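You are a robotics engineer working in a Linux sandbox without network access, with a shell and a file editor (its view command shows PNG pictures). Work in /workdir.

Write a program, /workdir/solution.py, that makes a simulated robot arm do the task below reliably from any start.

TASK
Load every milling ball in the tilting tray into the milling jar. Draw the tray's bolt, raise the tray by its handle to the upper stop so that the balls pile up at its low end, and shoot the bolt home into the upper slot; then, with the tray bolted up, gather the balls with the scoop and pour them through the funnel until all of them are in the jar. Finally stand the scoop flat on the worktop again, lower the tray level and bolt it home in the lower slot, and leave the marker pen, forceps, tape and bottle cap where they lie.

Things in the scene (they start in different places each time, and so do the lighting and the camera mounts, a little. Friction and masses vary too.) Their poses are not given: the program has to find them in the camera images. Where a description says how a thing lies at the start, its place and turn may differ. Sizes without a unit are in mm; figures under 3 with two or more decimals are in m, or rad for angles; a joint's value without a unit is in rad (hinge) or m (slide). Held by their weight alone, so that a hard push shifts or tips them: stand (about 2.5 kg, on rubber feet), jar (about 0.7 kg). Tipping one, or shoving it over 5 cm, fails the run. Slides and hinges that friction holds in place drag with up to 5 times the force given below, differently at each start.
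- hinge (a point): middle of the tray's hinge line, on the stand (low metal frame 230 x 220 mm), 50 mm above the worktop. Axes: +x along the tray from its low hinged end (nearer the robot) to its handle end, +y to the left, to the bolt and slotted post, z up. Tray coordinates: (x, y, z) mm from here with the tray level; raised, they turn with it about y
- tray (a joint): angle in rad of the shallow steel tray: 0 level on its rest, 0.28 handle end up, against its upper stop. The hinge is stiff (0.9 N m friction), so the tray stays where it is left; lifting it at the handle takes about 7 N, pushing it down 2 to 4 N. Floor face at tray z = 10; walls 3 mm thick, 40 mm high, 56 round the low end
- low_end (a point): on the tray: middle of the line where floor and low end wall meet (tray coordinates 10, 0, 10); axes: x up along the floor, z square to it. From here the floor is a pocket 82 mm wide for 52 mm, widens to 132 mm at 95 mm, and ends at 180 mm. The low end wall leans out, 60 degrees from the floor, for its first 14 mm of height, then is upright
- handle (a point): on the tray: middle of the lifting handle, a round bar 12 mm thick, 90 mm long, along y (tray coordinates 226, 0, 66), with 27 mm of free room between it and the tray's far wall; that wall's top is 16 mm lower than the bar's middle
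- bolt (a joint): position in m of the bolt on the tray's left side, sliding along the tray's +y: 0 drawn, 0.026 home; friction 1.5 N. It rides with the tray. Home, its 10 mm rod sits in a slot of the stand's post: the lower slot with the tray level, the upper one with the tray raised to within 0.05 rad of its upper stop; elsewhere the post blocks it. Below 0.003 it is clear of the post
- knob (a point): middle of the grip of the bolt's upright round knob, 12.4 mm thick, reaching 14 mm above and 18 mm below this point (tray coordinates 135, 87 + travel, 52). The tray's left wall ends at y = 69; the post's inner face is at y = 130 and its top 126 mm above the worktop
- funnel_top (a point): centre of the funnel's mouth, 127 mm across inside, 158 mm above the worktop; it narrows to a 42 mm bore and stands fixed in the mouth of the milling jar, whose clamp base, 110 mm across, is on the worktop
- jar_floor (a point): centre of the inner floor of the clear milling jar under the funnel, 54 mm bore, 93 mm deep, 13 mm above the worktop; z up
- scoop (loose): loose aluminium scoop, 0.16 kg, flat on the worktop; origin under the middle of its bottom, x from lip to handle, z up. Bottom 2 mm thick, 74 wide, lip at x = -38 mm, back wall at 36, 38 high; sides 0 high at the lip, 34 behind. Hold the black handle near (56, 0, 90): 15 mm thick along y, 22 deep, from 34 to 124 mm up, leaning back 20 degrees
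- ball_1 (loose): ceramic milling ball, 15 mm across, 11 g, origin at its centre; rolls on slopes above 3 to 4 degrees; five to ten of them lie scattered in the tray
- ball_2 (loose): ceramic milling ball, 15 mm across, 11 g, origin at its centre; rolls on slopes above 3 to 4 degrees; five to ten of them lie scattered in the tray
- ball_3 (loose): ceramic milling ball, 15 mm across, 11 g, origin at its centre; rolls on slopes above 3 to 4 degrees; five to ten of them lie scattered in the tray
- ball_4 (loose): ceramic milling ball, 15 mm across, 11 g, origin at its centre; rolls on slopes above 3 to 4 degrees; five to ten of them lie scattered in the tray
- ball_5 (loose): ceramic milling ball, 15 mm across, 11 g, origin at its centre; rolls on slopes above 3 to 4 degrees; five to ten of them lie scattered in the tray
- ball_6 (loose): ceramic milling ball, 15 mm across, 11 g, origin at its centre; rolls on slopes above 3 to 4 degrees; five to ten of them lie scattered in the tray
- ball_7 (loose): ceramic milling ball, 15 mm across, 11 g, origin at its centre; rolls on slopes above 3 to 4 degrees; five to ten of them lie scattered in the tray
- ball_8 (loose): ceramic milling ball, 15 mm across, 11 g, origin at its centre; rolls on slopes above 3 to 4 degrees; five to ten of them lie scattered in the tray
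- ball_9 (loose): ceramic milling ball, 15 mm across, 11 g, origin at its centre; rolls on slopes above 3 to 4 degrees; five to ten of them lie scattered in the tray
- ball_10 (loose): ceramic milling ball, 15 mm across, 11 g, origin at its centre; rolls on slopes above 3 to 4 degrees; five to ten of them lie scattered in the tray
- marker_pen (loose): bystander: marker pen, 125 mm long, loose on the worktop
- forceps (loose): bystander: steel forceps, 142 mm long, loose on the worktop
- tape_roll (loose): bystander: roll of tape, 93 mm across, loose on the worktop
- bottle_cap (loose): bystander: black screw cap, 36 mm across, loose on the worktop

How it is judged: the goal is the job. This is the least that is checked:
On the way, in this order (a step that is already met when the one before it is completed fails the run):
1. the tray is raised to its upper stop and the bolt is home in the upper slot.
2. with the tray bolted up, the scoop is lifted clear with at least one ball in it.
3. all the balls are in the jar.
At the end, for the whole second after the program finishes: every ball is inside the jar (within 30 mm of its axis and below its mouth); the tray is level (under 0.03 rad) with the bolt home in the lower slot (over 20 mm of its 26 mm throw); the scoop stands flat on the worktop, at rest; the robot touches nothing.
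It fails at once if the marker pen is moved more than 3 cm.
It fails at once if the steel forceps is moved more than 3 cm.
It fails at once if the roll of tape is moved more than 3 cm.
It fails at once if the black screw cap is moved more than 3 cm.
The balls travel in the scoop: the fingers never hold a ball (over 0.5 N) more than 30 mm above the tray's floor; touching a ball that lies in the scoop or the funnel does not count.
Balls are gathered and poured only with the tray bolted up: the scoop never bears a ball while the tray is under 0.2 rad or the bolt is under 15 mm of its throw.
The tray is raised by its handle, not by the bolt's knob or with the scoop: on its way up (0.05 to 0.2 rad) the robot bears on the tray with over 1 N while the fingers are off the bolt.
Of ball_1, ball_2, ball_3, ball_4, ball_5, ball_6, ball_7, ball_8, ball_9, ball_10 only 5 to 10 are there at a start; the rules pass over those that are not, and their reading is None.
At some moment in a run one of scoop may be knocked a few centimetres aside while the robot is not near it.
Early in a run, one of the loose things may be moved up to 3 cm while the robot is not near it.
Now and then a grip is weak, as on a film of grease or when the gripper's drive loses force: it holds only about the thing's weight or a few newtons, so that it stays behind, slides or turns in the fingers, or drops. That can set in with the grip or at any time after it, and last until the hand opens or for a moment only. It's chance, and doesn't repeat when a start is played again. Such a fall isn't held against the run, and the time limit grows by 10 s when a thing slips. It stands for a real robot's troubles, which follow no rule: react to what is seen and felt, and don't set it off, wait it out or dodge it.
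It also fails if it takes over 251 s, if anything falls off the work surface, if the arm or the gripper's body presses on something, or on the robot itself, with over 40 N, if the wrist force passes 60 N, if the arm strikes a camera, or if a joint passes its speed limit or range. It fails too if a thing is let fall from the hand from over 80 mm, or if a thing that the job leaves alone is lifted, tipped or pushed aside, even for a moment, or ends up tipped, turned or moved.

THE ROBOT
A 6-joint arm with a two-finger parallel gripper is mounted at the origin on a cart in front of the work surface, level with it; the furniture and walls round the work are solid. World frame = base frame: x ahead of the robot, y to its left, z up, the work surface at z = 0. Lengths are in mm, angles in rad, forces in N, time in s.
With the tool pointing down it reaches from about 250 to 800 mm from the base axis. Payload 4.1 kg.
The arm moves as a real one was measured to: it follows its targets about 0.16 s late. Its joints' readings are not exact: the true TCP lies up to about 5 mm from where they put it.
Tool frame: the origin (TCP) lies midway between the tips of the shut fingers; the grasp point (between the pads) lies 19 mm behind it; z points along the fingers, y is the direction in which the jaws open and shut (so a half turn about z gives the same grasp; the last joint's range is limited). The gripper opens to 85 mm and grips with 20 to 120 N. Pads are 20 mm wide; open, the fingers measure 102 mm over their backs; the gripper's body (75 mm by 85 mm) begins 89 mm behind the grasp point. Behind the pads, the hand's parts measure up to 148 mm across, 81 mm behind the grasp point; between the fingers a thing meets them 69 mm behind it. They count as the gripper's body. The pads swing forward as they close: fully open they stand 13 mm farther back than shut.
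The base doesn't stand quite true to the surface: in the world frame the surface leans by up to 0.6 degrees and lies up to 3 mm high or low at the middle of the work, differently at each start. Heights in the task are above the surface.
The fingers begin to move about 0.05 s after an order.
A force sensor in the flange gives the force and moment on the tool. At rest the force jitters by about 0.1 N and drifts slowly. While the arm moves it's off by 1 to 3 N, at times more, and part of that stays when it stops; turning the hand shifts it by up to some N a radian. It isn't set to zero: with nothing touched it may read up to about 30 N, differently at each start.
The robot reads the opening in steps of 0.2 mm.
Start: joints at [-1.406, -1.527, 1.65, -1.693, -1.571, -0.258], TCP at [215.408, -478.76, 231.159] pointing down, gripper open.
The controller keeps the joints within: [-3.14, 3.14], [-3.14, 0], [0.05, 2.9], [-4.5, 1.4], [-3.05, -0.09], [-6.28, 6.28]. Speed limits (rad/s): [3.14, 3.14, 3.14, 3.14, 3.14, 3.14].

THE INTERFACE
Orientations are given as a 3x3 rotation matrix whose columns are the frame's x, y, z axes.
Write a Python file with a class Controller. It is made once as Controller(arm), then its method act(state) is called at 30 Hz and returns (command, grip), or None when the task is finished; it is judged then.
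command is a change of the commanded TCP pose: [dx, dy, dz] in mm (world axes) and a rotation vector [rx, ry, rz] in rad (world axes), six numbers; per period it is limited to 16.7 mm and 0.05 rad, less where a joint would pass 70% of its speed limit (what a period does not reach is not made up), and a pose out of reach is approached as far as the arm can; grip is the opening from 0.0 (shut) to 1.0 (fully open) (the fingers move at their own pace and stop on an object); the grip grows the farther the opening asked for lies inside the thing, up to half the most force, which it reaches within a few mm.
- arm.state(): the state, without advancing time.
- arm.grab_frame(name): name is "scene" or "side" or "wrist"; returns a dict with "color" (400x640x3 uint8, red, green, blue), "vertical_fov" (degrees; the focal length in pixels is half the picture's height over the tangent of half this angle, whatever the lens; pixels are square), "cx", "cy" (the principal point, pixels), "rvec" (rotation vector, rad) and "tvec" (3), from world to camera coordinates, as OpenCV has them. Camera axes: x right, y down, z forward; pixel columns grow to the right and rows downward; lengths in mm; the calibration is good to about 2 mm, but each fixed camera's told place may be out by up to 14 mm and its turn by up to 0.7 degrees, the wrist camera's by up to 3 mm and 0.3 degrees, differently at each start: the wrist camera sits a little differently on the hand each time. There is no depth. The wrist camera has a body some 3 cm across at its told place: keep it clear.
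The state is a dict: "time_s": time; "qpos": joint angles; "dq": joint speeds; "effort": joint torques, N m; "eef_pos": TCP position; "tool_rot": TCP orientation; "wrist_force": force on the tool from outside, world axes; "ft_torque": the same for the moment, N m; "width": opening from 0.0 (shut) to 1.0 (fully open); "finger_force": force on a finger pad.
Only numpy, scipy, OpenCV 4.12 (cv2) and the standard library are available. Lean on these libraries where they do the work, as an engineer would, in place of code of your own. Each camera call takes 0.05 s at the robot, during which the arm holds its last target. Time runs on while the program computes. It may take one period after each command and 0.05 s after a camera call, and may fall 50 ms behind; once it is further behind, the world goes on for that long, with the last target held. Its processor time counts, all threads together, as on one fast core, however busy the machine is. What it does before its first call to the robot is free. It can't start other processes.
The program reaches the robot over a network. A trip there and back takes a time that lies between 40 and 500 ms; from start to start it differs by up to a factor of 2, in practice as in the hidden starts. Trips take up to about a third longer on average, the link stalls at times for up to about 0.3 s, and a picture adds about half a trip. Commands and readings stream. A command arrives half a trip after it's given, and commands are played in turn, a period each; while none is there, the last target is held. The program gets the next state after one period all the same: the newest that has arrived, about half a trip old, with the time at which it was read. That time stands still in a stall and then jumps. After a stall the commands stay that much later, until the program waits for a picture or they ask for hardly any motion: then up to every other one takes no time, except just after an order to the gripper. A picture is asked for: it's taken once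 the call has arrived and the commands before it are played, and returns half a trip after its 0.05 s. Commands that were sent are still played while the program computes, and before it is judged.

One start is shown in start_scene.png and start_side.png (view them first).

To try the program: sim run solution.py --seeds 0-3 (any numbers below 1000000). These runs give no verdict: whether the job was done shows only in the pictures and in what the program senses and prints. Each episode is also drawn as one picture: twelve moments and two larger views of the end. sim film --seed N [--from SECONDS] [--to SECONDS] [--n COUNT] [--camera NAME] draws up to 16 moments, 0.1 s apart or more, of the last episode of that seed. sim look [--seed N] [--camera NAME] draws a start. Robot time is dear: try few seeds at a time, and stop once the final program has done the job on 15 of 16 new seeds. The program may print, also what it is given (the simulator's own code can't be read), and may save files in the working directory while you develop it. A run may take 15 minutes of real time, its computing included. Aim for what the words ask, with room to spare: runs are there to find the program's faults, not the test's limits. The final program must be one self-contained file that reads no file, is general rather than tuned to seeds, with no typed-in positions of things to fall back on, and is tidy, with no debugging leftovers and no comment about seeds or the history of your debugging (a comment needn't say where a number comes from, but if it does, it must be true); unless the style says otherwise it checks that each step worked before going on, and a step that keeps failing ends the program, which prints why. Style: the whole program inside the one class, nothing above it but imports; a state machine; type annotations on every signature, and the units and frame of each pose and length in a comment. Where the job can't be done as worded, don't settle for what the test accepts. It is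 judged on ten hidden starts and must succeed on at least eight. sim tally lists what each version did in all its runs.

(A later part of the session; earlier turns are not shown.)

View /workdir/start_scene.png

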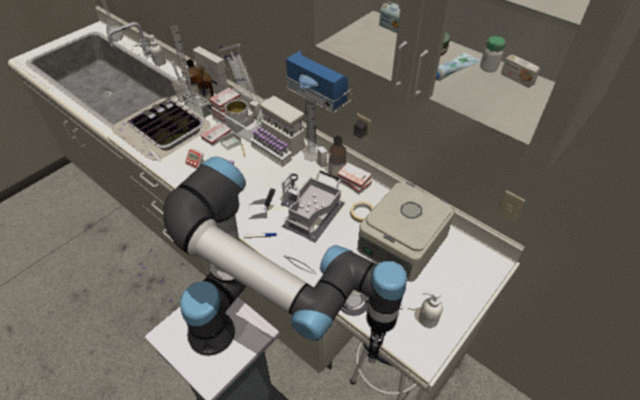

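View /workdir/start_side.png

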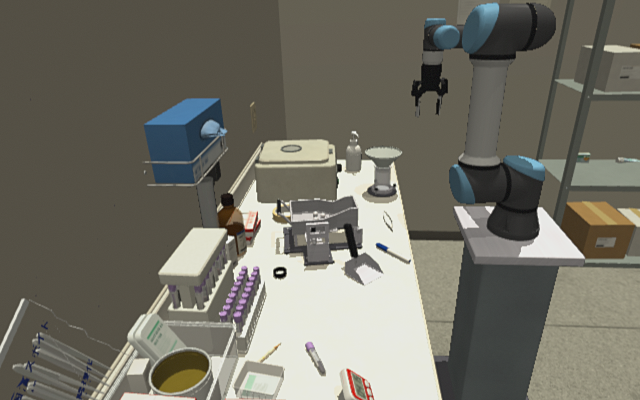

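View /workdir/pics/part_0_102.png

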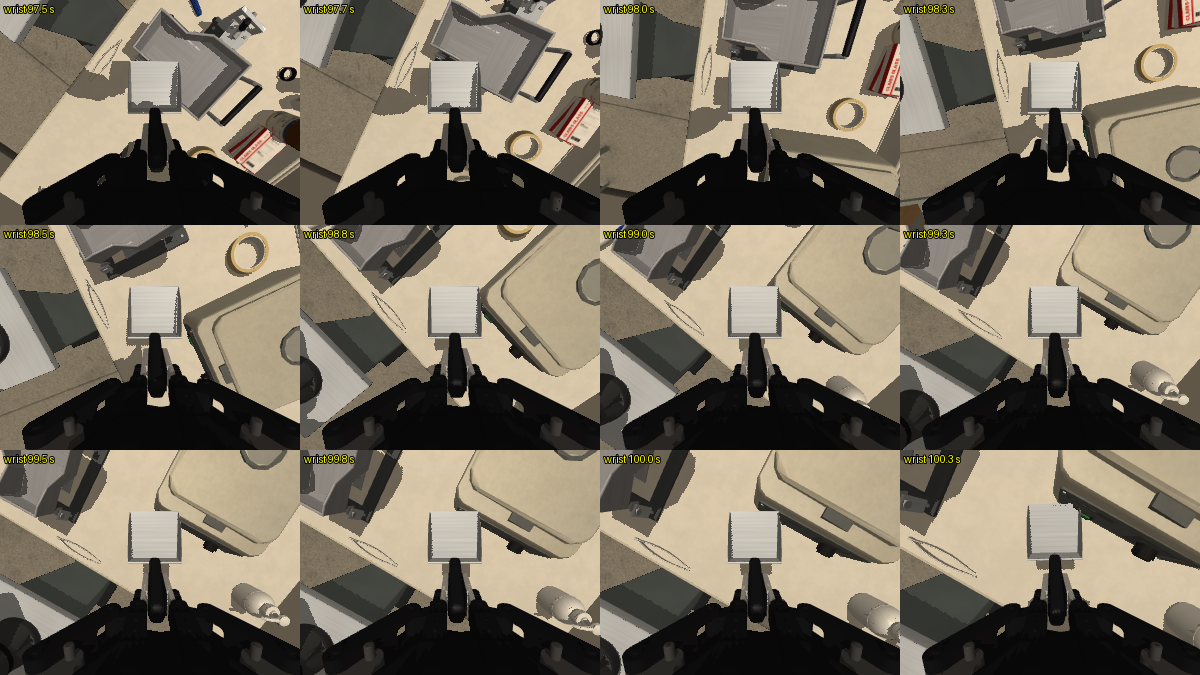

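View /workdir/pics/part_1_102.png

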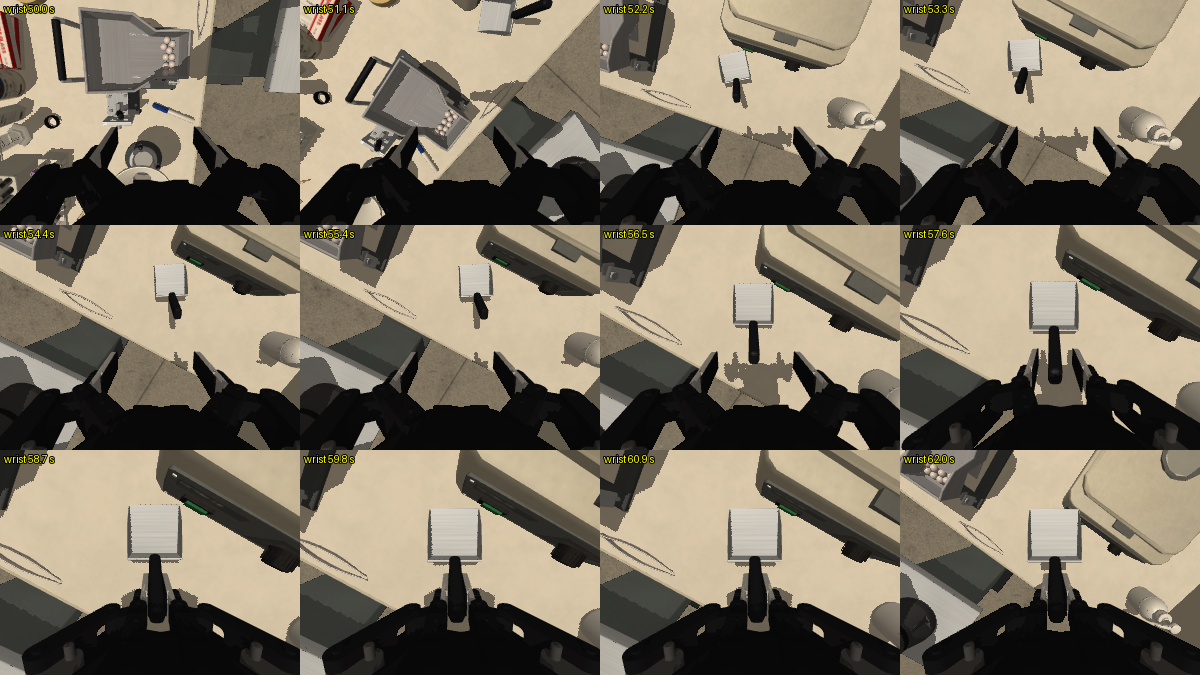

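```bash
cd /workdir && wc solution.py && cat solution.py | sed -n 1,420p
```

```bash
cd /workdir && cat solution.py | sed -n 421,820p
```

```bash
cd /workdir && cat solution.py | sed -n 821,1300p; cat fin.sh sum.sh go.sh; cat logs/102.txt
```

```text
  942  6287 51626 solution.py
from typing import Any, Callable, Generator, Iterable, Optional, Sequence

import cv2
import numpy as np
from scipy.spatial.transform import Rotation


class Controller:
    """Loads the milling balls from the tilting tray into the jar.

    A state machine: every state is a generator that yields one command per period and
    returns the name of the next state. Things are found by fitting edge models to the
    wrist camera's pictures; end stops, the tray's floor and the worktop are found by touch.

    Lengths are in mm, angles in rad, forces in N and times in s. A pose is a 4x4 matrix,
    in the world frame unless said otherwise. The frames are:
      world   the robot's base, z up
      hand    at the TCP, z up along the hand, y across the jaws, camera on the -x side
      tray    at the hinge, x to the handle, y to the bolt, z square to the floor
      scoop   under the middle of its bottom, x from lip to handle, z up
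      funnel  on the worktop under the funnel's axis, z up
    In a chain such as self.tray @ self._pose(place), the place is in mm in the frame to its left;
    with nothing to its left it is in the world frame.
    """

    Command = tuple[np.ndarray, float]
    Motion = Generator[Command, None, Any]
    View = dict[str, Any]
    Model = dict[str, np.ndarray]

    RATE = 30.0  # Hz
    TOOL_IN_HAND = np.diag([-1.0, 1.0, -1.0, 1.0])  # pose of the tool frame, hand frame
    FULL_OPENING = 85.0  # mm between the pads
    PAD_DEPTH = 19.0  # mm from the TCP up to the grasp point, hand frame
    YAW_RANGE = (-2.0, 8.2)  # rad, world: hand yaws that keep the last joint in range
    TRAVEL_Z = 280.0  # mm, world: TCP above the things, wrist below the wall cabinet
    TRAVEL_REACH = 750.0  # mm from the base axis that the TCP may go at that height
    JAW_STIFFNESS = 12.0  # N/mm, of a gripped part against a shift across the jaws
    FIRM_GRIP = 35.0  # N on a pad, at least, while the scoop is held
    CREEP = 3.0  # mm/s when feeling for a contact

    # TCP places (mm, world) for looking over the bench, and the regions searched
    # (x min, y min, x max, y max; mm, world).
    SURVEY = ((460, -330, 380), (480, -110, 380), (480, 110, 380), (460, 330, 380))
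    TRAY_REGION = (330, -260, 600, 260)
    BENCH_REGION = (300, -560, 680, 560)
    ANY_YAW = np.arange(0.0, 2 * np.pi, 0.15)  # rad

    HINGE_HEIGHT = 50.0  # mm above the worktop
    TRAY_UP = 0.28  # rad
    FLOOR_Z = 10.0  # mm, tray frame
    LOW_END_X = 10.0  # mm, tray frame
    HANDLE = (226.0, 0.0, 66.0)  # mm, tray frame
    KNOB = (135.0, 87.0, 52.0)  # mm, tray frame, bolt drawn
    THROW = 26.0  # mm along the tray's y
    BOLT_PLAY = 2.8  # mm from either end within which the bolt counts as drawn or home
    LIP = (-38.0, 0.0, 0.0)  # mm, scoop frame
    SCOOP_GRASP = (54.0, 0.0, 84.0)  # mm, scoop frame
    # Corners (mm, scoop frame) of a body that holds the scoop's pan.
    SCOOP_CORNERS = [(x, y, z) for y in (-41, 41) for x, z in ((-42, 0), (-16, 28), (40, 0), (40, 42))]
    FUNNEL_Z = 158.0  # mm above the worktop
    THROAT_Z = 108.0  # mm above the worktop: where the funnel's cone meets its bore
    BALL_RADIUS = 7.5  # mm
    BEAD_RADIUS = 2.3  # mm, the rolled rim of the tray
    CARRY_PITCH = 0.38  # rad, world: the scoop's lip raised

    EDGE, BEAD, DARK = 0, 1, 2  # kinds of marks: any step, bright ridge, dark outline
    SEEN = 0.5  # share of a model's marks that must lie on edges
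    TRIES = 4  # visits to a state, for either way of the tray
    MORE_TRIES = {"inspect_tray": 16, "measure_angle": 8, "find_scoop": 8, "inspect_pocket": 8}

    class Failure(Exception):
        """A step cannot be completed."""

    class Dropped(Exception):
        """The scoop has left the fingers."""

    def __init__(self, arm: Any) -> None:
        self.arm = arm
        self.state: dict[str, Any] = arm.state()
        self.target = self._hand()  # commanded pose of the hand
        self.yaw = float(self._angles(self.target)[0])  # rad, world, not wrapped
        self.opening = self.FULL_OPENING  # mm, commanded
        self.models = self._build_models()
        self.hand_in_camera = np.eye(4)  # pose of the hand, camera frame, as told
        self.mount = np.eye(4)  # correction to that pose, hand frame
        self.tray = np.eye(4)  # pose as last seen
        self.stand = np.eye(4)  # pose of the tray when level
        self.angle = 0.0  # rad, of the tray as last seen
        self.stop_felt = False  # whether the last swing of the tray ended against something
        self.bolt = self.THROW  # mm of travel as last seen
        self.jaw_shift = 0.0  # mm along the hand's y, from where knob and handle are seen to where felt
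        self.funnel = np.eye(4)  # pose
        self.scoop = np.eye(4)  # pose where it last stood
        self.parking = np.eye(4)  # pose where it last stood on the worktop
        self.held = np.eye(4)  # pose of the scoop, hand frame, as last seen
        self.holding = False
        self.slackened = False  # whether the grip has been felt to slacken since the last look at it
        self.balls = 0  # most balls seen at the tray's low end
        self.poured = 0  # balls seen to leave the scoop over the funnel
        self.pours = 0
        self.emptied = False  # whether the tray has been found empty
        self.jammed = False  # whether balls have been seen in the funnel
        self.visit = 0  # how often the present state has been entered
        self.machine = self._run()

    def act(self, state: dict[str, Any]) -> Optional[Command]:
        self.state = state
        return next(self.machine, None)

    # ------------------------------------------------------------------ state machine

    def _run(self) -> Motion:
        name = "survey"
        visits: dict[tuple[str, bool], int] = {}
        while name != "done":
            key = (name, self.emptied)
            self.visit = visits[key] = visits.get(key, 0) + 1
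            try:
                if self.visit > self.MORE_TRIES.get(name, self.TRIES):
                    raise self.Failure("it keeps failing")
                self._say(name)
                name = yield from getattr(self, "_state_" + name)()
            except self.Dropped:
                self._say("the scoop has dropped")
                name = "search_scoop"
            except self.Failure as failure:
                self._say(f"giving up at {name}: {failure}")
                return
        self._say(f"done: counted {self.balls} balls in the tray and {self.poured} poured")

    def _say(self, text: str) -> None:
        print(f"{self.state['time_s']:6.1f} s  {text}")

    def _state_survey(self) -> Motion:
        """Calibrates the camera and finds the tray, the funnel and the scoop."""
        frame = self.arm.grab_frame("wrist")
        self.hand_in_camera = self._extrinsics(frame) @ self._hand()
        views = yield from self._look_over_bench()
        own = [dict(view, hand=np.eye(4), free=np.ones_like(view["free"])) for view in views]
        self.mount, pads = self._fit("pads", self.mount, own, (3, 3, 3, 1e-5, 1e-5, 1e-5))
        self.stand, tray = self._find("tray", views, self._pose((0, 0, self.HINGE_HEIGHT)),
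                                      self.TRAY_REGION, np.arange(-0.8, 0.81, 0.05))
        self.funnel, funnel = self._find("funnel", views, np.eye(4), self.BENCH_REGION, [0.0])
        for first, last in ((0, 4), (2, 4), (0, 2), (1, 3)):  # all views disagree if it was moved meanwhile
            self.scoop, scoop = self._find("scoop", views[first:last], np.eye(4), self.BENCH_REGION, self.ANY_YAW)
            if scoop >= self.SEEN:
                break
        if min(pads, tray, funnel) < self.SEEN:
            self._say(f"poorly seen: pads {pads:.2f}, tray {tray:.2f}, funnel {funnel:.2f}")
            return "survey"
        self.stand = self._upright(self.stand)
        yield from self._travel(self._tray_viewpoint(180.0))
        views = yield from self._look_at_tray()
        self.stand, _ = self._fit("tray", self.stand, views, (5, 5, 5, 0.001, 0.001, 0.03))
        return "inspect_tray"

    def _state_measure_angle(self) -> Motion:
        """Reads the tray's angle from two sides; close to the end that it was taken to, it is there."""
        views = yield from self._look_at_tray()
        guesses = [self.stand @ self._pose((0, 0, 0), 0, -angle) for angle in np.linspace(0, self.TRAY_UP, 8)]
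        tray, support = self._best_fit("tray", guesses, views, (1, 1, 0.05, 0.0005, 0.03, 0.004))
        if support < self.SEEN:
            return "measure_angle"
        self.angle = -float(self._angles(np.linalg.inv(self.stand) @ tray)[1])
        self.stand = tray @ self._pose((0, 0, 0), 0, self.angle)
        self._say(f"tray at {self.angle:.3f} rad")
        if abs(self.angle - self._wanted_angle()) < (0.04 if self.stop_felt else 0.02):
            self.angle = self._wanted_angle()
        return "inspect_tray"

    def _state_inspect_tray(self) -> Motion:
        return self._step_due() if (yield from self._read_tray()) else "measure_angle"

    def _state_draw_bolt(self) -> Motion:
        yield from self._slide_bolt(0.0)
        return "inspect_tray"

    def _state_shoot_bolt(self) -> Motion:
        """Shoots the bolt; if it does not go home, the tray may not be at its end after all."""
        yield from self._slide_bolt(self.THROW)
        if (yield from self._read_tray()) and self.bolt > self.THROW - self.BOLT_PLAY:
            return self._step_due()
        self.stop_felt = False
        return "measure_angle"

    def _state_swing_tray(self) -> Motion:
        """Takes the handle and turns the tray until it meets its stop or its rest."""
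        yield from self._take(self.tray @ self._pose(self.HANDLE, np.pi / 2) @ self._pose((0, 0, -14)), 0.0)
        grasp = np.linalg.inv(self.tray) @ self.target  # hand pose, tray frame
        sign = np.sign(self._wanted_angle() - self.angle)
        # The last of the way is felt: more of it going down, as gripping lowers the tray a little.
        turn = self._wanted_angle() - self.angle + (-0.008 if sign > 0 else 0.04)  # rad
        turn = sign * max(sign * turn, 0.005)
        self.stop_felt = False
        if (yield from self._follow(lambda share: self.tray @ self._pose((0, 0, 0), 0, -turn * share) @ grasp,
                                    0.5 + 7 * abs(turn), 35.0)):
            yield from self._settle()
            way = sign * np.cross(self.target[:3, 3] - self.tray[:3, 3], self.tray[:3, 1])
            gone = yield from self._touch(way / np.linalg.norm(way), 9.0 if sign > 0 else 14.0, 3.0)
            self.stop_felt = gone is not None
        yield from self._let_go(32.0, 55.0)
        return "measure_angle"

    def _state_search_scoop(self) -> Motion:
        """Looks for the scoop all over the bench and in the tray."""
        views = yield from self._look_over_bench()
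        scoop, support = self._find_scoop(views, self.BENCH_REGION)
        if support < self.SEEN:
            self._say("the scoop is nowhere to be seen standing")
            return "search_scoop"
        self.scoop = scoop
        return "find_scoop"

    def _state_find_scoop(self) -> Motion:
        """Finds the scoop afresh near where it stood, and ends just above its handle."""
        self.opening = self.FULL_OPENING
        height = min(self.scoop[2, 3] + 240, self.TRAVEL_Z)  # mm, world
        views = []
        for side, go in ((70.0, self._travel), (-50.0, self._reach)):
            yield from go(self._aloft(self._upright(self.scoop) @ self._pose((70, side, 0)), height))
            views.append(self._look())
        x, y = self.scoop[:2, 3]
        scoop, support = self._find_scoop(views, (x - 130, y - 130, x + 130, y + 130))
        if support < self.SEEN:
            return "search_scoop"
        shift = np.linalg.inv(self.scoop) @ scoop
        self.scoop = scoop
        if np.linalg.norm(shift[:2, 3]) > 40 or abs(self._angles(shift)[0]) > 0.6:
            self._say("the scoop has moved")
            return "find_scoop"
        yield from self._reach(self._scoop_grasp() @ self._pose((0, 0, 80)))
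        views.append(self._look())
        self.scoop, _ = self._fit("scoop", scoop, views, (3, 3, 1, 0.002, 0.002, 0.05))
        _, support = self._fit("scoop", self.scoop, views[-1:], (0.5, 0.5, 0.5, 0.002, 0.002, 0.005), (2,))
        return "take_scoop" if support >= self.SEEN else "find_scoop"

    def _state_take_scoop(self) -> Motion:
        """Grips the scoop's handle, lifts a little and checks that the scoop came along."""
        grasp = self._scoop_grasp()
        if self.scoop[2, 3] < self.HINGE_HEIGHT / 2:
            self.parking = self.scoop
        self.opening = 40.0
        yield from self._move(grasp, speed=120)
        yield from self._grip(0.0)
        if abs(self._width() - 14.5) > 3.0:
            self._say("the handle is not between the pads")
            yield from self._let_go(40.0, 90.0)
            return "find_scoop"
        self.held = np.linalg.inv(grasp) @ self.scoop
        self._see_held(self._look())
        yield from self._move(grasp @ self._pose((0, 0, 20)), speed=80)
        if not self._see_held(self._look()):
            yield from self._set_down(self.scoop)
            return "find_scoop"
        self.holding = True
        return "park_scoop" if self.emptied else "inspect_pocket"

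    def _state_inspect_pocket(self) -> Motion:
        """With the scoop over the tray, checks the grip, the tray's place and the balls left."""
        yield from self._travel(self._lip_in_tray(62, 85, 0.1))
        view = self._look()
        firm = self._see_held(view)
        self._mask(view, view["hand"] @ self.held, self.SCOOP_CORNERS)
        tray, support = self._fit("tray", self.tray, [view], (2, 2, 0.2, 0.0005, 0.0005, 0.003))
        if support >= self.SEEN:
            self.tray = tray
        left = self._count_balls(view, self.tray, self.FLOOR_Z, (11, -36, 50, 36), 0.47)
        self.balls = max(self.balls, left)
        self._say(f"{left} balls at the low end")
        # A count that does not add up earns one more pass, even if the tray looks empty.
        self.emptied = left == 0 and (self.pours > 1 or (self.pours == 1 and self.poured >= self.balls))
        if not firm:
            return "regrip"
        return "park_scoop" if self.emptied or self.jammed else "gather"

    def _state_gather(self) -> Motion:
        """Runs the lip down the floor under the balls, then up the end wall while tipping back."""
        dip = -0.06  # rad, tray frame: the lip leads, the heel clears the floor
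        yield from self._move(self._lip_in_tray(72, 9, dip), speed=120)
        sunk = None if self.slackened else (yield from self._touch(-self.tray[:3, 2], 16.0, 3.0))
        if self.slackened:
            return "gather" if self._see_held(self._look()) else "regrip"
        if sunk is None:
            self._say("the floor was not felt")
            return "regrip"
        seen = self.held
        self.held = self._pose((0, 0, sunk - 9)) @ seen  # touch knows the depth better than sight
        floor = 1.1  # mm: height at which the lip skims the floor
        yield from self._move(self._lip_in_tray(72, floor, dip), settle=False)
        if not (yield from self._move(self._lip_in_tray(self.LOW_END_X + 3, floor, dip), speed=35, limit=14.0)):
            self._say("the scoop is blocked")
            yield from self._move(self._lip_in_tray(72, 10, dip), speed=60)
            return "inspect_pocket"
        pushed = yield from self._touch(-self.tray[:3, 0], 7.0, 3.5)
        wall = self.LOW_END_X + 3 - (7.0 if pushed is None else pushed) + 1.4  # mm, tray x: lip just clear
        yield from self._move(self._lip_in_tray(wall, floor, dip), settle=False)

        def climb(share: float) -> np.ndarray:
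            rise = 42.0 * share  # mm above the floor; the wall leans out for the first 14
            return self._lip_in_tray(wall - min(rise, 14.0) * np.tan(np.pi / 6), floor + rise, dip + 0.62 * share)

        yield from self._follow(climb, 2.8)
        yield from self._move(self._lip_in_tray(40, 75, self.TRAY_UP + self.CARRY_PITCH), speed=150)
        self.held = seen
        return "pour" if self._see_held(self._look()) else "regrip"

    def _state_pour(self) -> Motion:
        """Tips the scoop slowly over the funnel, the hand on the tray's side of it."""
        yield from self._travel(self._lip_at_funnel(60, 225, self.CARRY_PITCH))
        view = self._look()
        self._see_held(view)
        load = self._count_scooped(view, 0.34)
        self._say(f"{load} balls in the scoop")
        self._mask(view, view["hand"] @ self.held, self.SCOOP_CORNERS)
        funnel, support = self._fit("funnel", self.funnel, [view], (4, 4, 1, 1e-4, 1e-4, 1e-4))
        if support >= self.SEEN:
            self.funnel = funnel
        yield from self._move(self._lip_at_funnel(20, self.FUNNEL_Z + 18, 0.05), speed=100, settle=False)
        yield from self._follow(
            lambda share: self._lip_at_funnel(20, self.FUNNEL_Z + 18 - 16 * share, 0.05 - 0.45 * share), 4.0)
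        yield from self._wait(0.5)
        yield from self._move(self._lip_at_funnel(30, 200, 0.0), settle=False)
        yield from self._move(self._lip_at_funnel(85, 225, self.CARRY_PITCH))
        view = self._look()
        self._see_held(view)
        kept = self._count_scooped(view, 0.5)
        self.poured += load - kept
        if kept:
            return "pour"
        self.pours += 1
        self.jammed = self._funnel_jammed(view)
        return "inspect_pocket"

    def _state_regrip(self) -> Motion:
        """Stands the scoop on the tray's floor, to take it again."""
        place = self.tray @ self._pose((106, 0, self.FLOOR_Z))
        yield from self._move(place @ self._pose((0, 0, 30)) @ np.linalg.inv(self.held), speed=150)
        self._see_held(self._look())
        yield from self._set_down(place)
        return "find_scoop"

    def _state_park_scoop(self) -> Motion:
        """Stands the scoop on the worktop where it was taken, and checks that it stands."""
        yield from self._travel(self._pose((0, 0, 45)) @ self.parking @ np.linalg.inv(self.held))
        self._see_held(self._look())
        yield from self._set_down(self.parking)
        self.opening = self.FULL_OPENING
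        yield from self._reach(self._scoop_grasp() @ self._pose((0, 0, 130)))
        x, y = self.scoop[:2, 3]
        scoop, support = self._find_scoop([self._look()], (x - 40, y - 40, x + 40, y + 40))
        if support < self.SEEN:
            self._say("the scoop is not standing where it was put")
            return "find_scoop"
        self.scoop = scoop
        if self.jammed:
            return "clear_funnel"
        yield from self._travel(self._tray_viewpoint(50.0))
        return "inspect_tray"

    def _state_clear_funnel(self) -> Motion:
        """Stirs the funnel's throat with the shut fingers."""
        self.opening = 0.0
        axis = self._funnel_frame()
        yield from self._travel(axis @ self._pose((0, 0, self.FUNNEL_Z - 10)))
        yield from self._move(axis @ self._pose((0, 0, self.THROAT_Z + 8)), speed=12, limit=5.0)
        for x in (7.0, -14.0):
            yield from self._move(self.target @ self._pose((x, 0, 0)), speed=12, settle=False, limit=5.0)
        yield from self._move(axis @ self._pose((0, 0, 230)), settle=False)
        self.opening = self.FULL_OPENING
        yield from self._reach(axis @ self._pose((170, 0, 240), 0, 0.3))
        self.jammed = self._funnel_jammed(self._look())
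        if self.jammed:
            return "clear_funnel"
        yield from self._travel(self._tray_viewpoint(50.0))
        return "inspect_tray"

    # ------------------------------------------------------------------ tray and bolt

    def _wanted_angle(self) -> float:
        """Angle that the tray is to have now, rad."""
        return 0.0 if self.emptied else self.TRAY_UP

    def _step_due(self) -> str:
        """The state that the tray's angle and the bolt call for."""
        if self.angle != self._wanted_angle():
            return "draw_bolt" if self.bolt > self.BOLT_PLAY else "swing_tray"
        if self.bolt <= self.THROW - self.BOLT_PLAY:
            return "shoot_bolt"
        return "done" if self.emptied else "find_scoop"

    def _read_tray(self) -> Motion:
        """Follows any shift of the stand and reads the bolt; tells whether both were well seen."""
        self.opening = self.FULL_OPENING
        yield from self._reach(self._tray_viewpoint(50.0))
        views = [self._look()]
        tray, support = self._fit("tray", self.stand @ self._pose((0, 0, 0), 0, -self.angle), views,
                                  (2, 2, 0.05, 1e-4, 1e-4, 0.004))
        guesses = [tray @ self._pose((0, travel, 0)) for travel in np.linspace(0, self.THROW, 6)]
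        knob, knob_support = self._best_fit("knob", guesses, views, (0.7, 5, 1, 1e-4, 1e-4, 1e-4), (4, 2))
        if min(support, knob_support) < self.SEEN:
            self._say(f"poorly seen: tray {support:.2f}, knob {knob_support:.2f}")
            return False
        self.tray = tray
        self.stand = tray @ self._pose((0, 0, 0), 0, self.angle)
        self.bolt = float((np.linalg.inv(tray) @ knob)[1, 3])
        self._say(f"bolt at {self.bolt:.1f} mm")
        return True

    def _tray_viewpoint(self, x: float) -> np.ndarray:
        """Hand pose that shows the tray and the knob, from x mm along the level tray."""
        return self._upright(self.stand) @ self._pose((x, 100, 200), np.pi / 2)

    def _look_at_tray(self) -> Motion:
        """Takes pictures from over both ends of the tray; returns the views."""
        self.opening = self.FULL_OPENING
        views = []
        for x in (180.0, 50.0):
            yield from self._reach(self._tray_viewpoint(x))
            views.append(self._look())
```

```text
        return views

    def _take(self, grasp: np.ndarray, opening: float) -> Motion:
        """Comes down to the hand pose grasp, closes to opening (mm) and yields to any side load.

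        What it has yielded is kept for later grips: the raised tray gives way to side loads.
        """
        grasp = grasp @ self._pose((0, self.jaw_shift, 0))
        self.opening = 32.0
        yield from self._move(grasp @ self._pose((0, 0, 50)), settle=False)
        yield from self._move(grasp, speed=80)
        rest = self.state["wrist_force"]
        yield from self._grip(opening)
        load = (self.state["wrist_force"] - rest) @ grasp[:3, 1]  # N across the jaws
        shift = float(np.clip(load / self.JAW_STIFFNESS, -1.5, 1.5))  # mm
        self.jaw_shift += shift
        yield from self._move(grasp @ self._pose((0, shift, 0)))

    def _let_go(self, opening: float, lift: float) -> Motion:
        """Opens to opening, mm, and backs away by lift, mm along the hand's z."""
        yield from self._grip(opening)
        yield from self._move(self.target @ self._pose((0, 0, lift)), settle=False)

    def _slide_bolt(self, goal: float) -> Motion:
        """Slides the bolt to its end stop at goal, mm of travel.

        The first try grips moderately, so that the knob slips before a blocked bolt shifts the stand.
        """
        x, y, z = self.KNOB
        grasp = self.tray @ self._pose((x, y + self.bolt, z - 10), np.pi / 2)
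        yield from self._take(grasp, 8.5 if self.visit == 1 else 0.0)
        way = np.sign(goal - self.bolt) * self.tray[:3, 1]
        run = max(abs(goal - self.bolt) - 1.5, 0.0)  # mm
        if (yield from self._move(self._pose(way * run) @ self.target, speed=25, limit=20.0)):
            yield from self._touch(way, 5.0, 3.5)
        yield from self._let_go(32.0, 50.0)

    # ------------------------------------------------------------------ scoop and funnel

    def _scoop_grasp(self) -> np.ndarray:
        """Hand pose that has the standing scoop's handle between the pads."""
        return self.scoop @ self._pose(self.SCOOP_GRASP) @ self._pose((0, 0, -self.PAD_DEPTH))

    def _lip_at(self, lip: np.ndarray) -> np.ndarray:
        """Hand pose that gives the middle of the held scoop's lip the pose lip."""
        return lip @ np.linalg.inv(self.held @ self._pose(self.LIP))

    def _lip_in_tray(self, x: float, height: float, pitch: float) -> np.ndarray:
        """Hand pose for the lip at x and height over the floor (mm), pitched (rad), tray frame."""
        return self._lip_at(self.tray @ self._pose((x, 0, self.FLOOR_Z + height), 0, pitch))

    def _funnel_frame(self) -> np.ndarray:
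        """Pose of the funnel, turned so that its x points at the tray's hinge."""
        x, y = self.stand[:2, 3] - self.funnel[:2, 3]
        return self._pose(self.funnel[:3, 3], np.arctan2(y, x))

    def _lip_at_funnel(self, x: float, z: float, pitch: float) -> np.ndarray:
        """Hand pose for the lip at x and z (mm), pitched (rad), in the turned funnel frame."""
        return self._lip_at(self._funnel_frame() @ self._pose((x, 0, z), 0, pitch))

    def _set_down(self, place: np.ndarray) -> Motion:
        """Lowers the held scoop into the pose place until it touches, and lets go."""
        self.holding = False
        above = place @ self._pose((0, 0, 7)) @ np.linalg.inv(self.held)
        if (yield from self._move(above, speed=60, limit=10.0)) and self._width() > 6.0:
            yield from self._touch(-place[:3, 2], 15.0, 3.0)
        self.scoop = place
        yield from self._let_go(40.0, 80.0)

    def _find_scoop(self, views: list[View], region: Sequence[float]) -> tuple[np.ndarray, float]:
        """Pose and support of the scoop, standing in region (mm, world) or in the tray."""
        finds = [self._find("scoop", views, np.eye(4), region, self.ANY_YAW)]
        x, y = (self.tray @ (100, 0, 0, 1))[:2]
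        if region[0] < x < region[2] and region[1] < y < region[3]:
            floor = self.tray @ self._pose((0, 0, self.FLOOR_Z))
            finds.append(self._find("scoop", views, floor, (40, -30, 160, 30), self.ANY_YAW))
        return max(finds, key=lambda find: find[1])

    def _see_held(self, view: View) -> bool:
        """Updates the scoop's pose in the hand; tells whether the grip is firm and has not slipped."""
        self.slackened = False
        pivot = self._pose((0, 0, self.PAD_DEPTH))  # the grasp point, hand frame
        before = np.linalg.inv(pivot) @ self.held  # pose of the scoop from the grasp point
        own = [dict(view, hand=np.eye(4))]
        spread = (0.5, 0.5, 2, 0.003, 0.03, 0.005)
        held, support = self._fit("scoop", self.held, own, spread)
        guesses = [pivot @ self._pose((0, 0, 0), 0, turn) @ self._pose((0, 0, -slide)) @ before
                   for turn in np.arange(-0.6, 0.31, 0.075) for slide in range(0, 36, 7)]
        slipped, slipped_support = self._best_fit("scoop", guesses, own, spread, (4, 2))
        if slipped_support > support + 0.08:
            held, support = slipped, slipped_support
        if support < 0.8 * self.SEEN or self._width() < 10.0:
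            self._say("the scoop does not show in the hand")
            return False
        self.held = held
        change = np.linalg.inv(pivot) @ held @ np.linalg.inv(before)
        slide, turn = np.linalg.norm(change[:3, 3]), abs(self._angles(change)[1])
        if slide > 9.0 or turn > 0.11 or self.state["finger_force"] < self.FIRM_GRIP:
            self._say(f"weak grip: slid {slide:.0f} mm, turned {turn:.2f} rad, {self.state['finger_force']:.0f} N")
            return False
        return True

    def _count_scooped(self, view: View, least: float) -> int:
        return self._count_balls(view, view["hand"] @ self.held, 2.0, (-30, -31, 30, 31), least)

    def _funnel_jammed(self, view: View) -> bool:
        """Whether balls lie in the throat; view must look in aslant, past the jar's floor."""
        return any(self._count_balls(view, self._funnel_frame(), floor, (-24, -24, 20, 24), 0.46, on_metal=False)
                   for floor in (self.THROAT_Z, self.THROAT_Z + 12))

    # ------------------------------------------------------------------ motion

    def _hand(self) -> np.ndarray:
        """Pose of the hand as last read."""
        tool = np.eye(4)
        tool[:3, :3], tool[:3, 3] = self.state["tool_rot"], self.state["eef_pos"]
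        return tool @ self.TOOL_IN_HAND

    def _width(self) -> float:
        """Opening as last read, mm."""
        return self.state["width"] * self.FULL_OPENING

    def _command(self, pose: np.ndarray) -> Command:
        """The command that takes the hand's target to pose."""
        if self.holding and self._width() < 6.0:
            self.holding = False
            raise self.Dropped()
        self.slackened |= self.holding and self.state["finger_force"] < self.FIRM_GRIP
        shift = pose[:3, 3] - self.target[:3, 3]
        turn = Rotation.from_matrix(pose[:3, :3] @ self.target[:3, :3].T).as_rotvec()
        self.target = pose
        self.yaw += self._wrap(self._angles(pose)[0] - self.yaw)
        return np.r_[shift, turn], self.opening / self.FULL_OPENING

    def _wait(self, seconds: float) -> Motion:
        for _ in range(round(seconds * self.RATE)):
            yield self._command(self.target)

    def _settle(self) -> Motion:
        """Waits until the readings show the arm at rest at its target."""
        for tick in range(round(1.5 * self.RATE)):
            yield self._command(self.target)
            error = np.linalg.norm(self._hand()[:3, 3] - self.target[:3, 3])
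            if tick > 4 and error < 0.15 + 0.08 * max(tick - 15, 0) and np.abs(self.state["dq"]).max() < 0.01:
                return

    def _follow(self, path: Callable[[float], np.ndarray], seconds: float, limit: float = np.inf) -> Motion:
        """Leads the hand smoothly through the poses path(0) to path(1).

        Returns False, having stopped, if the wrist force changes by more than limit, N.
        """
        rest = self.state["wrist_force"]
        count = int(np.ceil(seconds * self.RATE))
        for share in np.arange(1, count + 1) / count:
            yield self._command(path(share * share * (3 - 2 * share)))
            if np.linalg.norm(self.state["wrist_force"] - rest) > limit:
                self._say("stopped by a force")
                yield from self._move(self._hand())
                return False
        return True

    def _move(self, goal: np.ndarray, speed: float = 400.0, settle: bool = True, limit: float = np.inf) -> Motion:
        """Moves the hand straight to the pose goal at up to speed, mm/s; returns as _follow does."""
        start = np.r_[self.target[:3, 3], self.yaw, self._angles(self.target)[1:]]
        end = np.r_[goal[:3, 3], self._angles(goal)]
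        end[3] = self.yaw + self._wrap(end[3] - self.yaw)
        end[3] += 2 * np.pi * (int(end[3] < self.YAW_RANGE[0]) - int(end[3] > self.YAW_RANGE[1]))
        span = end - start
        distance, turn = np.linalg.norm(span[:3]), np.linalg.norm(span[3:])
        seconds = max(1.5 * distance / speed, np.sqrt(distance / 250), 1.5 * turn / 1.3, np.sqrt(turn), 0.1)

        def line(share: float) -> np.ndarray:
            values = start + share * span
            return self._pose(values[:3], *values[3:])

        arrived = yield from self._follow(line, seconds, limit)
        if settle:
            yield from self._settle()
        return arrived

    def _reach(self, goal: np.ndarray) -> Motion:
        """Moves through free space to the pose goal, making up what the arm has left out."""
        for _ in range(self.TRIES):
            yield from self._move(goal, speed=300)
            for _ in range(2):
                miss = np.linalg.inv(goal) @ self._hand()
                if np.linalg.norm(miss[:3, 3]) < 0.7 and np.abs(self._angles(miss)).max() < 0.003:
                    return
                yield from self._wait(0.5)
            self.target = self._hand()
        raise self.Failure("the arm does not reach the pose asked for")

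    def _travel(self, goal: np.ndarray) -> Motion:
        """Goes to the pose goal by way of the travel height."""
        for pose in self._way_up(self.target) + self._way_up(goal)[::-1]:
            yield from self._move(pose, settle=False)
        yield from self._reach(goal)

    def _way_up(self, pose: np.ndarray) -> list[np.ndarray]:
        """Hand poses from pose up to the travel height; far out, the upper part leads inwards."""
        top = self._aloft(pose, self.TRAVEL_Z)
        if np.hypot(*pose[:2, 3]) <= self.TRAVEL_REACH:
            return [top]
        return [self._pose((0, 0, max(190 - pose[2, 3], 0))) @ pose, top]

    def _aloft(self, pose: np.ndarray, z: float) -> np.ndarray:
        """The hand pose raised to z (mm, world) and drawn in to where the arm reaches up there."""
        raised = pose.copy()
        raised[:2, 3] *= min(1.0, self.TRAVEL_REACH / np.hypot(*pose[:2, 3]))
        raised[2, 3] = z
        return raised

    def _touch(self, way: np.ndarray, reach: float, force: float) -> Motion:
        """Creeps along the unit vector way (world) until force N more resist.

        Returns how far the hand had gone then, mm, or None if nothing came within reach mm.
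        """
        start = self.target
        origin, rest = self._hand()[:3, 3], self.state["wrist_force"]
        step = self.CREEP / self.RATE
        resistance = [0.0]
        for tick in range(1, round(reach / step) + 15):
            yield self._command(self._pose(way * min(tick * step, reach)) @ start)
            resistance.append(float((rest - self.state["wrist_force"]) @ way))
            if min(resistance[-2:]) > force:
                gone = float((self._hand()[:3, 3] - origin) @ way)
                yield from self._move(self._pose(way * gone) @ start, settle=False)
                return gone
        return None

    def _grip(self, opening: float) -> Motion:
        """Orders an opening, mm, and waits for the fingers to come to rest."""
        if opening == self.opening:
            return
        self.opening = opening
        before, began = self._width(), self.state["time_s"]
        widths: dict[float, float] = {}
        while self.state["time_s"] - began < 2.5:
            yield self._command(self.target)
            widths[self.state["time_s"]] = self._width()
            recent = list(widths.values())[-5:]
            if abs(recent[-1] - before) > 2.5 and len(recent) == 5 and np.ptp(recent) < 0.3:
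                return

    def _look_over_bench(self) -> Motion:
        """Takes a row of pictures from high over the bench's front edge; returns the views."""
        self.opening = self.FULL_OPENING
        views = []
        for place in self.SURVEY:
            yield from (self._reach if views else self._travel)(self._pose(place, 0.0, -0.15))
            views.append(self._look())
        return views

    # ------------------------------------------------------------------ vision

    def _extrinsics(self, frame: dict[str, Any]) -> np.ndarray:
        """Pose of the world, camera frame, as told with a picture."""
        pose = np.eye(4)
        pose[:3, :3], pose[:3, 3] = Rotation.from_rotvec(frame["rvec"]).as_matrix(), frame["tvec"]
        return pose

    def _look(self) -> View:
        """Takes a wrist picture; "free" marks the pixels that the hand does not hide."""
        frame = self.arm.grab_frame("wrist")
        rows = frame["color"].shape[0]
        focal = rows / 2 / np.tan(np.radians(frame["vertical_fov"] / 2))  # pixels
        colour = cv2.GaussianBlur(frame["color"].astype(np.float32), (0, 0), 0.6)
        view = {
            "hand": np.linalg.inv(self._extrinsics(frame)) @ self.hand_in_camera,
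            "lens": np.array([[focal, 0, frame["cx"]], [0, focal, frame["cy"]], [0, 0, 1]]),
            "colour": colour,
            "grey": cv2.transform(colour, np.full((1, 3), 1 / 3)),
            "free": np.zeros(colour.shape[:2], np.uint8),
        }
        view["free"][2:-68, 2:-2] = 1  # the gripper's body fills the bottom rows
        gap = self._width() / 2  # mm from the middle to a pad
        tip = 13.0 * self.state["width"] ** 2  # mm above the TCP
        for side in (-1, 1):
            inner = 2.0 if gap < 15 else -2.0
            finger = [(x, side * (gap + y), tip + z) for x in (-13, 13)  # corners, mm, hand frame
                      for y, z in ((inner, -2), (10, -2), (inner, 40), (24, 40))]
            links = [(x, side * y, z) for x in (-18, 18)
                     for y, z in ((gap + 5, tip + 40), (gap + 22, tip + 40), (gap + 5, 75), (75, 75))]
            self._mask(view, view["hand"], finger)
            self._mask(view, view["hand"], links)
        return view

    def _mask(self, view: View, pose: np.ndarray, corners: Sequence[Sequence[float]]) -> None:
        """Marks as hidden the pixels behind a convex body; corners in mm, frame pose."""
        pixels = self._project(view, pose, np.array(corners, float)).round().astype(np.int32)
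        cv2.fillConvexPoly(view["free"], cv2.convexHull(pixels), 0)

    def _to_camera(self, view: View) -> np.ndarray:
        """Pose of the world, camera frame, corrected for the mount."""
        return self.hand_in_camera @ self.mount @ np.linalg.inv(view["hand"])

    def _project(self, view: View, pose: np.ndarray, points: np.ndarray) -> np.ndarray:
        """Pixels of points given in mm in the frame pose."""
        rays = self._apply(self._to_camera(view) @ pose, points) @ view["lens"].T
        return rays[..., :2] / rays[..., 2:]

    def _marks(self, corners: Iterable[Sequence[float]], kind: int, step: float = 5.0) -> np.ndarray:
        """Rows of point (mm), unit tangent and kind along a polyline."""
        corners = np.array(list(corners), float)
        spans = np.diff(corners, axis=0)
        lengths = np.linalg.norm(spans, axis=1)
        ends = np.cumsum(lengths)
        along = np.arange(step / 2, ends[-1], step)
        index = np.searchsorted(ends, along)
        tangents = spans[index] / lengths[index, None]
        points = corners[index + 1] - tangents * (ends[index] - along)[:, None]
        return np.c_[points, tangents, np.full(len(along), kind)]

    def _build_models(self) -> dict[str, Model]:
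        """Edge marks and the corner points of a black convex part, mm, each in its own frame."""
        def paired(half: list[tuple[float, float, float]], kind: int, step: float = 5.0) -> np.ndarray:
            mirrored = [(x, -y, z) for x, y, z in half[::-1]]
            return np.vstack([self._marks(half, kind, step), self._marks(mirrored, kind, step)])

        turn = np.linspace(0, 2 * np.pi, 49)
        circle = np.c_[np.cos(turn), np.sin(turn), 0 * turn]
        rim = [(-1.3, 0, 67.5), (-1.3, 43.4, 67.5), (61.2, 43.4, 50.4), (104, 68.5, 49.6),
               (192, 68.5, 49.6), (192, 0, 49.6)]
        bar = np.vstack([6 * circle[:, [0, 2, 1]] + self.HANDLE + (0, y, 0) for y in (-45, 45)])
        knob = np.vstack([radius * circle + self.KNOB + (0, 0, z) for radius, z in ((6.2, -17), (6.2, 11), (4, 14))])
        side = [(-38, 0, 1), (-38, 37, 1), (-14, 37, 23), (32.5, 37, 36), (32.5, 12, 36)]
        section = np.vstack([4 * circle + (x, y, 0) for x in (-6, 6) for y in (-3.5, 3.5)])
        handle = np.vstack([scale * section + (0, 0, z) for scale, z in ((0.8, -59), (1, -57), (1, 32.5), (0.8, 34.5))])
        handle = self._apply(self._pose((56, 0, 90), 0, np.radians(20)), handle)
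        pad = [(10.8, 43, 40), (10.8, 43, 13), (-10.8, 43, 13), (-10.8, 43, 40)]
        return {
            "tray": {"marks": paired(rim, self.BEAD, 6.0), "black": bar},
            "knob": {"marks": np.zeros((0, 7)), "black": knob},
            "scoop": {"marks": paired(side, self.EDGE, 4.0), "black": handle, "pivot": np.array(self.SCOOP_GRASP),
                      "core": self._marks([(40, 0, 46), (66, 0, 118)], self.DARK, 6.0)},
            "funnel": {"marks": self._marks(64.8 * circle + (0, 0, self.FUNNEL_Z), self.EDGE, 6.0)},
            "pads": {"marks": paired(pad, self.DARK, 3.0)},
        }

    def _match(self, model: Model, pose: np.ndarray, view: View, reach: int) -> tuple[np.ndarray, ...]:
        """Searches up to reach pixels across each of a model's edges.

        Returns, per visible mark, the pixel offset's derivatives by the pose (own frame),
        the offset found and a weight for its contrast.
        """
        marks = model["marks"]
        if "black" in model:
            pixels = self._project(view, pose, model["black"]).astype(np.float32)
            hull = cv2.convexHull(pixels, returnPoints=False).ravel()
            marks = np.vstack([marks, self._marks(model["black"][np.r_[hull, hull[0]]], self.DARK, 3.0)])
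        points, kind = marks[:, :3], marks[:, 6:]
        pixels = self._project(view, pose, points)
        tangent = self._project(view, pose, points + marks[:, 3:6]) - pixels
        tangent /= np.linalg.norm(tangent, axis=1, keepdims=True) + 1e-9
        normal = np.c_[tangent[:, 1], -tangent[:, 0]]
        depth = self._apply(self._to_camera(view) @ pose, points)[:, 2:]
        half = np.where(kind == self.BEAD, self.BEAD_RADIUS * view["lens"][0, 0] / depth, 0.0)
        offsets = np.arange(-reach - 2, reach + 2.01, 0.5)

        def steps(shift: np.ndarray) -> tuple[np.ndarray, np.ndarray]:
            line = pixels[:, None] + normal[:, None] * (offsets + shift)[..., None]
            grid = np.vstack([line + k * tangent[:, None] for k in (-2, 0, 2)]).astype(np.float32)
            grey = cv2.remap(view["grey"], grid, None, cv2.INTER_LINEAR).reshape(3, len(marks), -1).mean(0)
            free = cv2.remap(view["free"], grid, None, cv2.INTER_NEAREST).reshape(3, len(marks), -1)
            return (grey[:, 4:] - grey[:, :-4]) / (grey.mean(1, keepdims=True) + 25), free.min((0, 2)) > 0

        (rise, near_free), (fall, far_free) = steps(-half), steps(half)
        bead = np.sqrt((np.maximum(rise, -0.4 * rise) + 0.004) * (np.maximum(-fall, 0.4 * fall) + 0.004))
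        response = np.where(kind == self.EDGE, np.abs(rise), np.where(kind == self.DARK, rise, bead))
        left, middle, right, offsets = response[:, :-2], response[:, 1:-1], response[:, 2:], offsets[3:-3]
        merit = np.sqrt(np.maximum(middle, 0)) * np.exp(-0.5 * (offsets / reach) ** 2)
        merit *= (middle >= left) & (middle > right)
        best = np.arange(len(marks)), merit.argmax(1)
        curve = np.minimum(left[best] - 2 * middle[best] + right[best], -1e-6)
        weight = np.clip((middle[best] - 0.015) / 0.06, 0, 1) * (merit[best] > 0)
        found = (offsets[best[1]] + 0.25 * (left[best] - right[best]) / curve) * (weight > 0)
        arms = points - model.get("pivot", 0.0)
        nudges = np.concatenate([np.eye(3)[:, None] + 0 * arms, np.cross(np.eye(3)[:, None], arms)])
        slopes = ((self._project(view, pose, points + 1e-4 * nudges) - pixels) * normal).sum(2).T / 1e-4
        seen = near_free & far_free
        return slopes[seen], found[seen], weight[seen]

    def _fit(self, name: str, guess: np.ndarray, views: list[View], spread: Sequence[float],
             reaches: Sequence[int] = (7, 4, 2, 2)) -> tuple[np.ndarray, float]:
        """Refines a model's pose; spread is the doubt in guess (3 mm, 3 rad; own frame).

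        Returns the pose and the share of the visible marks that lie on an edge.
        """
        prior = np.diag(np.array(spread, float) ** -2)
        pivot = self.models[name].get("pivot", np.zeros(3))
        pose, total = guess, np.zeros(6)
        for reach in reaches:
            matches = [self._match(self.models[name], pose, view, reach) for view in views]
            slopes, found, weight = (np.concatenate(column) for column in zip(*matches))
            change = np.zeros(6)
            for _ in range(6):
                weighted = slopes.T * weight / (1 + (4 * (found - slopes @ change) / reach) ** 2)
                change = np.linalg.solve(weighted @ slopes + prior, weighted @ found - prior @ total)
            total += change
            pose = guess @ self._pose(pivot + total[:3], *total[:2:-1]) @ self._pose(-pivot)
```

```text
        return pose, float(weight[np.abs(found - slopes @ change) < 1].sum() / max(len(weight), 10))

    def _best_fit(self, name: str, guesses: list[np.ndarray], views: list[View], spread: Sequence[float],
                  reaches: Sequence[int] = (7, 4, 2, 2)) -> tuple[np.ndarray, float]:
        """The best supported of the fits from several guessed poses."""
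        return max((self._fit(name, guess, views, spread, reaches) for guess in guesses), key=lambda fit: fit[1])

    def _find(self, name: str, views: list[View], ground: np.ndarray, region: Sequence[float],
              yaws: Sequence[float]) -> tuple[np.ndarray, float]:
        """Pose and support of a thing standing on the xy plane of the pose ground.

        It is sought in region (x min, y min, x max, y max; mm) at the given yaws, in that frame.
        """
        cell = 2.5  # mm
        model = self.models[name]
        marks = np.vstack([model["marks"][::3], model.get("core", np.zeros((0, 7)))])
        margin = np.linalg.norm(marks[:, :2], axis=1).max() + 2 * cell
        columns, rows = np.ceil((np.array(region[2:]) - region[:2]) / cell).astype(int)
        size = (columns + int(2 * margin / cell), rows + int(2 * margin / cell))
        keys = [(4 * round(z / 4), kind == self.DARK) for z, kind in marks[:, [2, 6]]]
        layers = {(z, black): self._layer(views, ground @ self._pose((region[0] - margin, region[1] - margin, z)),
                                          size, cell, black)
                  for z, black in set(keys)}
        scores = np.zeros((len(yaws), rows, columns), np.float32)
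        for score, yaw in zip(scores, yaws):
            cells = np.round(self._apply(self._pose((margin, margin, 0), yaw), marks[:, :3]) / cell).astype(int)
            doubled = 2 * (np.arctan2(marks[:, 4], marks[:, 3]) + yaw)
            for (i, j, _), key, angle in zip(cells, keys, doubled):
                for layer, gain in zip(layers[key], (1.5,) if key[1] else (np.cos(angle), np.sin(angle))):
                    score += np.float32(gain) * layer[j:j + rows, i:i + columns]
        guesses = []
        while len(guesses) < 8 and scores.max() > -np.inf:
            k, j, i = np.unravel_index(scores.argmax(), scores.shape)
            guesses.append(ground @ self._pose((region[0] + i * cell, region[1] + j * cell, 0), yaws[k]))
            scores[np.cos(np.array(yaws) - yaws[k]) > 0.8, max(j - 12, 0):j + 13, max(i - 12, 0):i + 13] = -np.inf
        pose, support = self._best_fit(name, guesses, views, (8, 8, 3, 0.002, 0.002, 0.1))
        return pose, support

    def _rectify(self, view: View, image: np.ndarray, plane: np.ndarray, size: tuple[int, int],
                 cell: float) -> np.ndarray:
        """Resamples a view's image on a grid of cell mm in the xy plane of the pose plane."""
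        warp = view["lens"] @ (self._to_camera(view) @ plane)[:3, [0, 1, 3]] @ np.diag([cell, cell, 1.0])
        return cv2.warpPerspective(image, warp, size, flags=cv2.INTER_LINEAR | cv2.WARP_INVERSE_MAP)

    @staticmethod
    def _directions(image: np.ndarray, softness: float) -> np.ndarray:
        """Cosine and sine of twice the direction of the edges, fading where they are faint."""
        gx, gy = (np.atleast_3d(cv2.Sobel(image, cv2.CV_32F, dx, 1 - dx)) for dx in (1, 0))
        return np.array([(gy * gy - gx * gx).sum(2), -2 * (gx * gy).sum(2)]) / ((gx * gx + gy * gy).sum(2) + softness)

    def _layer(self, views: list[View], plane: np.ndarray, size: tuple[int, int], cell: float,
               black: bool) -> list[np.ndarray]:
        """What the views agree on in the xy plane of the pose plane: blackness or edge directions."""
        total, count = 0.0, 0.7
        for view in views:
            if "log" not in view:
                view["log"] = np.log(view["grey"] + 25)
                dip = cv2.morphologyEx(view["log"], cv2.MORPH_BLACKHAT, np.ones((45, 45), np.uint8))
                view["black"] = np.clip(4 * dip - 3, -1, 1)
            image = self._rectify(view, view["black" if black else "log"], plane, size, cell)
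            free = cv2.erode(self._rectify(view, view["free"], plane, size, cell), None).astype(np.float32)
            total, count = total + free * (image[None] if black else self._directions(image, 0.1)), count + free
        return [cv2.GaussianBlur(layer, (0, 0), 0.8) for layer in total / count]

    def _count_balls(self, view: View, frame: np.ndarray, floor: float, region: Sequence[float],
                     least: float, on_metal: bool = True) -> int:
        """Counts the balls on a floor at z = floor with their centres in region (mm, in the pose frame).

        A ball is a circle of the right size whose outline shows in all eight of its sectors.
        On metal it is also warmer in colour than what is round it, which a round shadow is not.
        Its score must pass least.
        """
        cell, margin = 0.75, 10.5  # mm
        plane = frame @ self._pose((region[0] - margin, region[1] - margin, floor + self.BALL_RADIUS))
        size = tuple(int((region[k + 2] - region[k] + 2 * margin) / cell) for k in (0, 1))
        image = cv2.GaussianBlur(self._rectify(view, np.log(view["colour"] + 25), plane, size, cell), (0, 0), 0.7)
        edges = np.dstack(self._directions(image, 0.003))
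        y, x = np.mgrid[-margin:margin + cell / 2:cell, -margin:margin + cell / 2:cell]
        warmth = cv2.GaussianBlur(image[..., 0] - image[..., 2], (0, 0), 1.0)
        bearing, beyond = np.arctan2(y, x), np.hypot(x, y) - self.BALL_RADIUS
        tangents = -np.dstack([np.cos(2 * bearing), np.sin(2 * bearing)])
        zones = np.array([np.exp(-0.5 * ((beyond + 1) / 1.3) ** 2), abs(beyond + 3.3) < 2.1, abs(beyond - 1.9) < 1.1])
        outlines, tints = [], []
        for middle in np.arange(8) * np.pi / 4:
            weights = zones * np.maximum(np.cos(bearing - middle), 0) ** 6
            ring, inside, outside = weights / weights.sum((1, 2), keepdims=True)
            outlines.append(cv2.matchTemplate(edges, (tangents * ring[..., None]).astype(np.float32), cv2.TM_CCORR))
            tints.append(cv2.matchTemplate(warmth, (inside - outside).astype(np.float32), cv2.TM_CCORR))
        scores = np.sort(outlines, axis=0)[:3].mean(0)
        if on_metal:
            scores += np.clip(6 * np.median(tints, axis=0), -0.3, 0.3)
        count = 0
        while scores.max() > least:
            cv2.circle(scores, cv2.minMaxLoc(scores)[3], round(1.6 * self.BALL_RADIUS / cell), -1.0, -1)
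            count += 1
        return count

    # ------------------------------------------------------------------ geometry

    @staticmethod
    def _pose(place: Sequence[float], yaw: float = 0.0, pitch: float = 0.0, roll: float = 0.0) -> np.ndarray:
        """Pose from a place (mm) and turns about z, then y, then x (rad)."""
        pose = np.eye(4)
        pose[:3, :3], pose[:3, 3] = Rotation.from_euler("ZYX", (yaw, pitch, roll)).as_matrix(), place
        return pose

    @staticmethod
    def _angles(pose: np.ndarray) -> np.ndarray:
        """Yaw, pitch and roll of a pose, rad."""
        return Rotation.from_matrix(pose[:3, :3]).as_euler("ZYX")

    def _upright(self, pose: np.ndarray) -> np.ndarray:
        """The pose without its pitch and roll."""
        return self._pose(pose[:3, 3], self._angles(pose)[0])

    @staticmethod
    def _apply(pose: np.ndarray, points: np.ndarray) -> np.ndarray:
        return points @ pose[:3, :3].T + pose[:3, 3]

    @staticmethod
    def _wrap(angle: float) -> float:
        return float((angle + np.pi) % (2 * np.pi) - np.pi)
printf "%s\n" "$@" | xargs -P 4 -I{} sh -c 'sim run solution.py --seeds {} > logs/{}.txt 2>&1'
bash sum.sh "$@"
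for s in "$@"; do head -2 logs/$s.txt | cut -c1-170; grep -v "DBG" logs/$s.txt | grep " s  " | grep -v inspect_tray | sed 's/^ *//; s/ s  /:/' | tr '\n' '|'; echo; grep -E "DBG (floor|resync|felt)|Trace|Error" logs/$s.txt | sed 's/.*DBG//' | tr '\n' '|'; echo; tail -2 logs/$s.txt | head -1; done
#!/bin/bash
mkdir -p runs logs devs
for s in "$@"; do (cat solution.py; sed "s/SEED/$s/" devtail.py; [ -f inject_$s.py ] && cat inject_$s.py) > devs/dev$s.py; done
printf "%s\n" "$@" | xargs -P 4 -I{} sh -c 'sim run devs/dev{}.py --seeds {} > logs/{}.txt 2>&1'
seed 102: stopped at 100.30 s: the force at the wrist passed 60 N (100.3 s, 1.6 s of it while the program computed)
  peaks (forces smoothed over 0.04 s; joint_speed as a share of its limit): {'wrist_N': 62.73, 'joint_speed': 0.61}
  printed:
       0.0 s  survey
      16.3 s  inspect_tray
      17.1 s  bolt at 24.2 mm
      17.1 s  draw_bolt
      25.0 s  inspect_tray
      26.4 s  bolt at 0.8 mm
      26.4 s  swing_tray
      36.0 s  measure_angle
      38.8 s  tray at 0.281 rad
      38.8 s  inspect_tray
      39.5 s  bolt at 0.2 mm
      39.5 s  shoot_bolt
      49.3 s  bolt at 27.2 mm
      49.3 s  find_scoop
      56.4 s  take_scoop
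      60.0 s  inspect_pocket
      65.3 s  7 balls at the low end
      65.3 s  gather
      79.4 s  pour
      83.6 s  10 balls in the scoop
      91.2 s  inspect_pocket
      95.2 s  0 balls at the low end
      95.2 s  park_scoop
seed 102 drawn, picture: /workdir/pics/film_38_102.png
1 run
```

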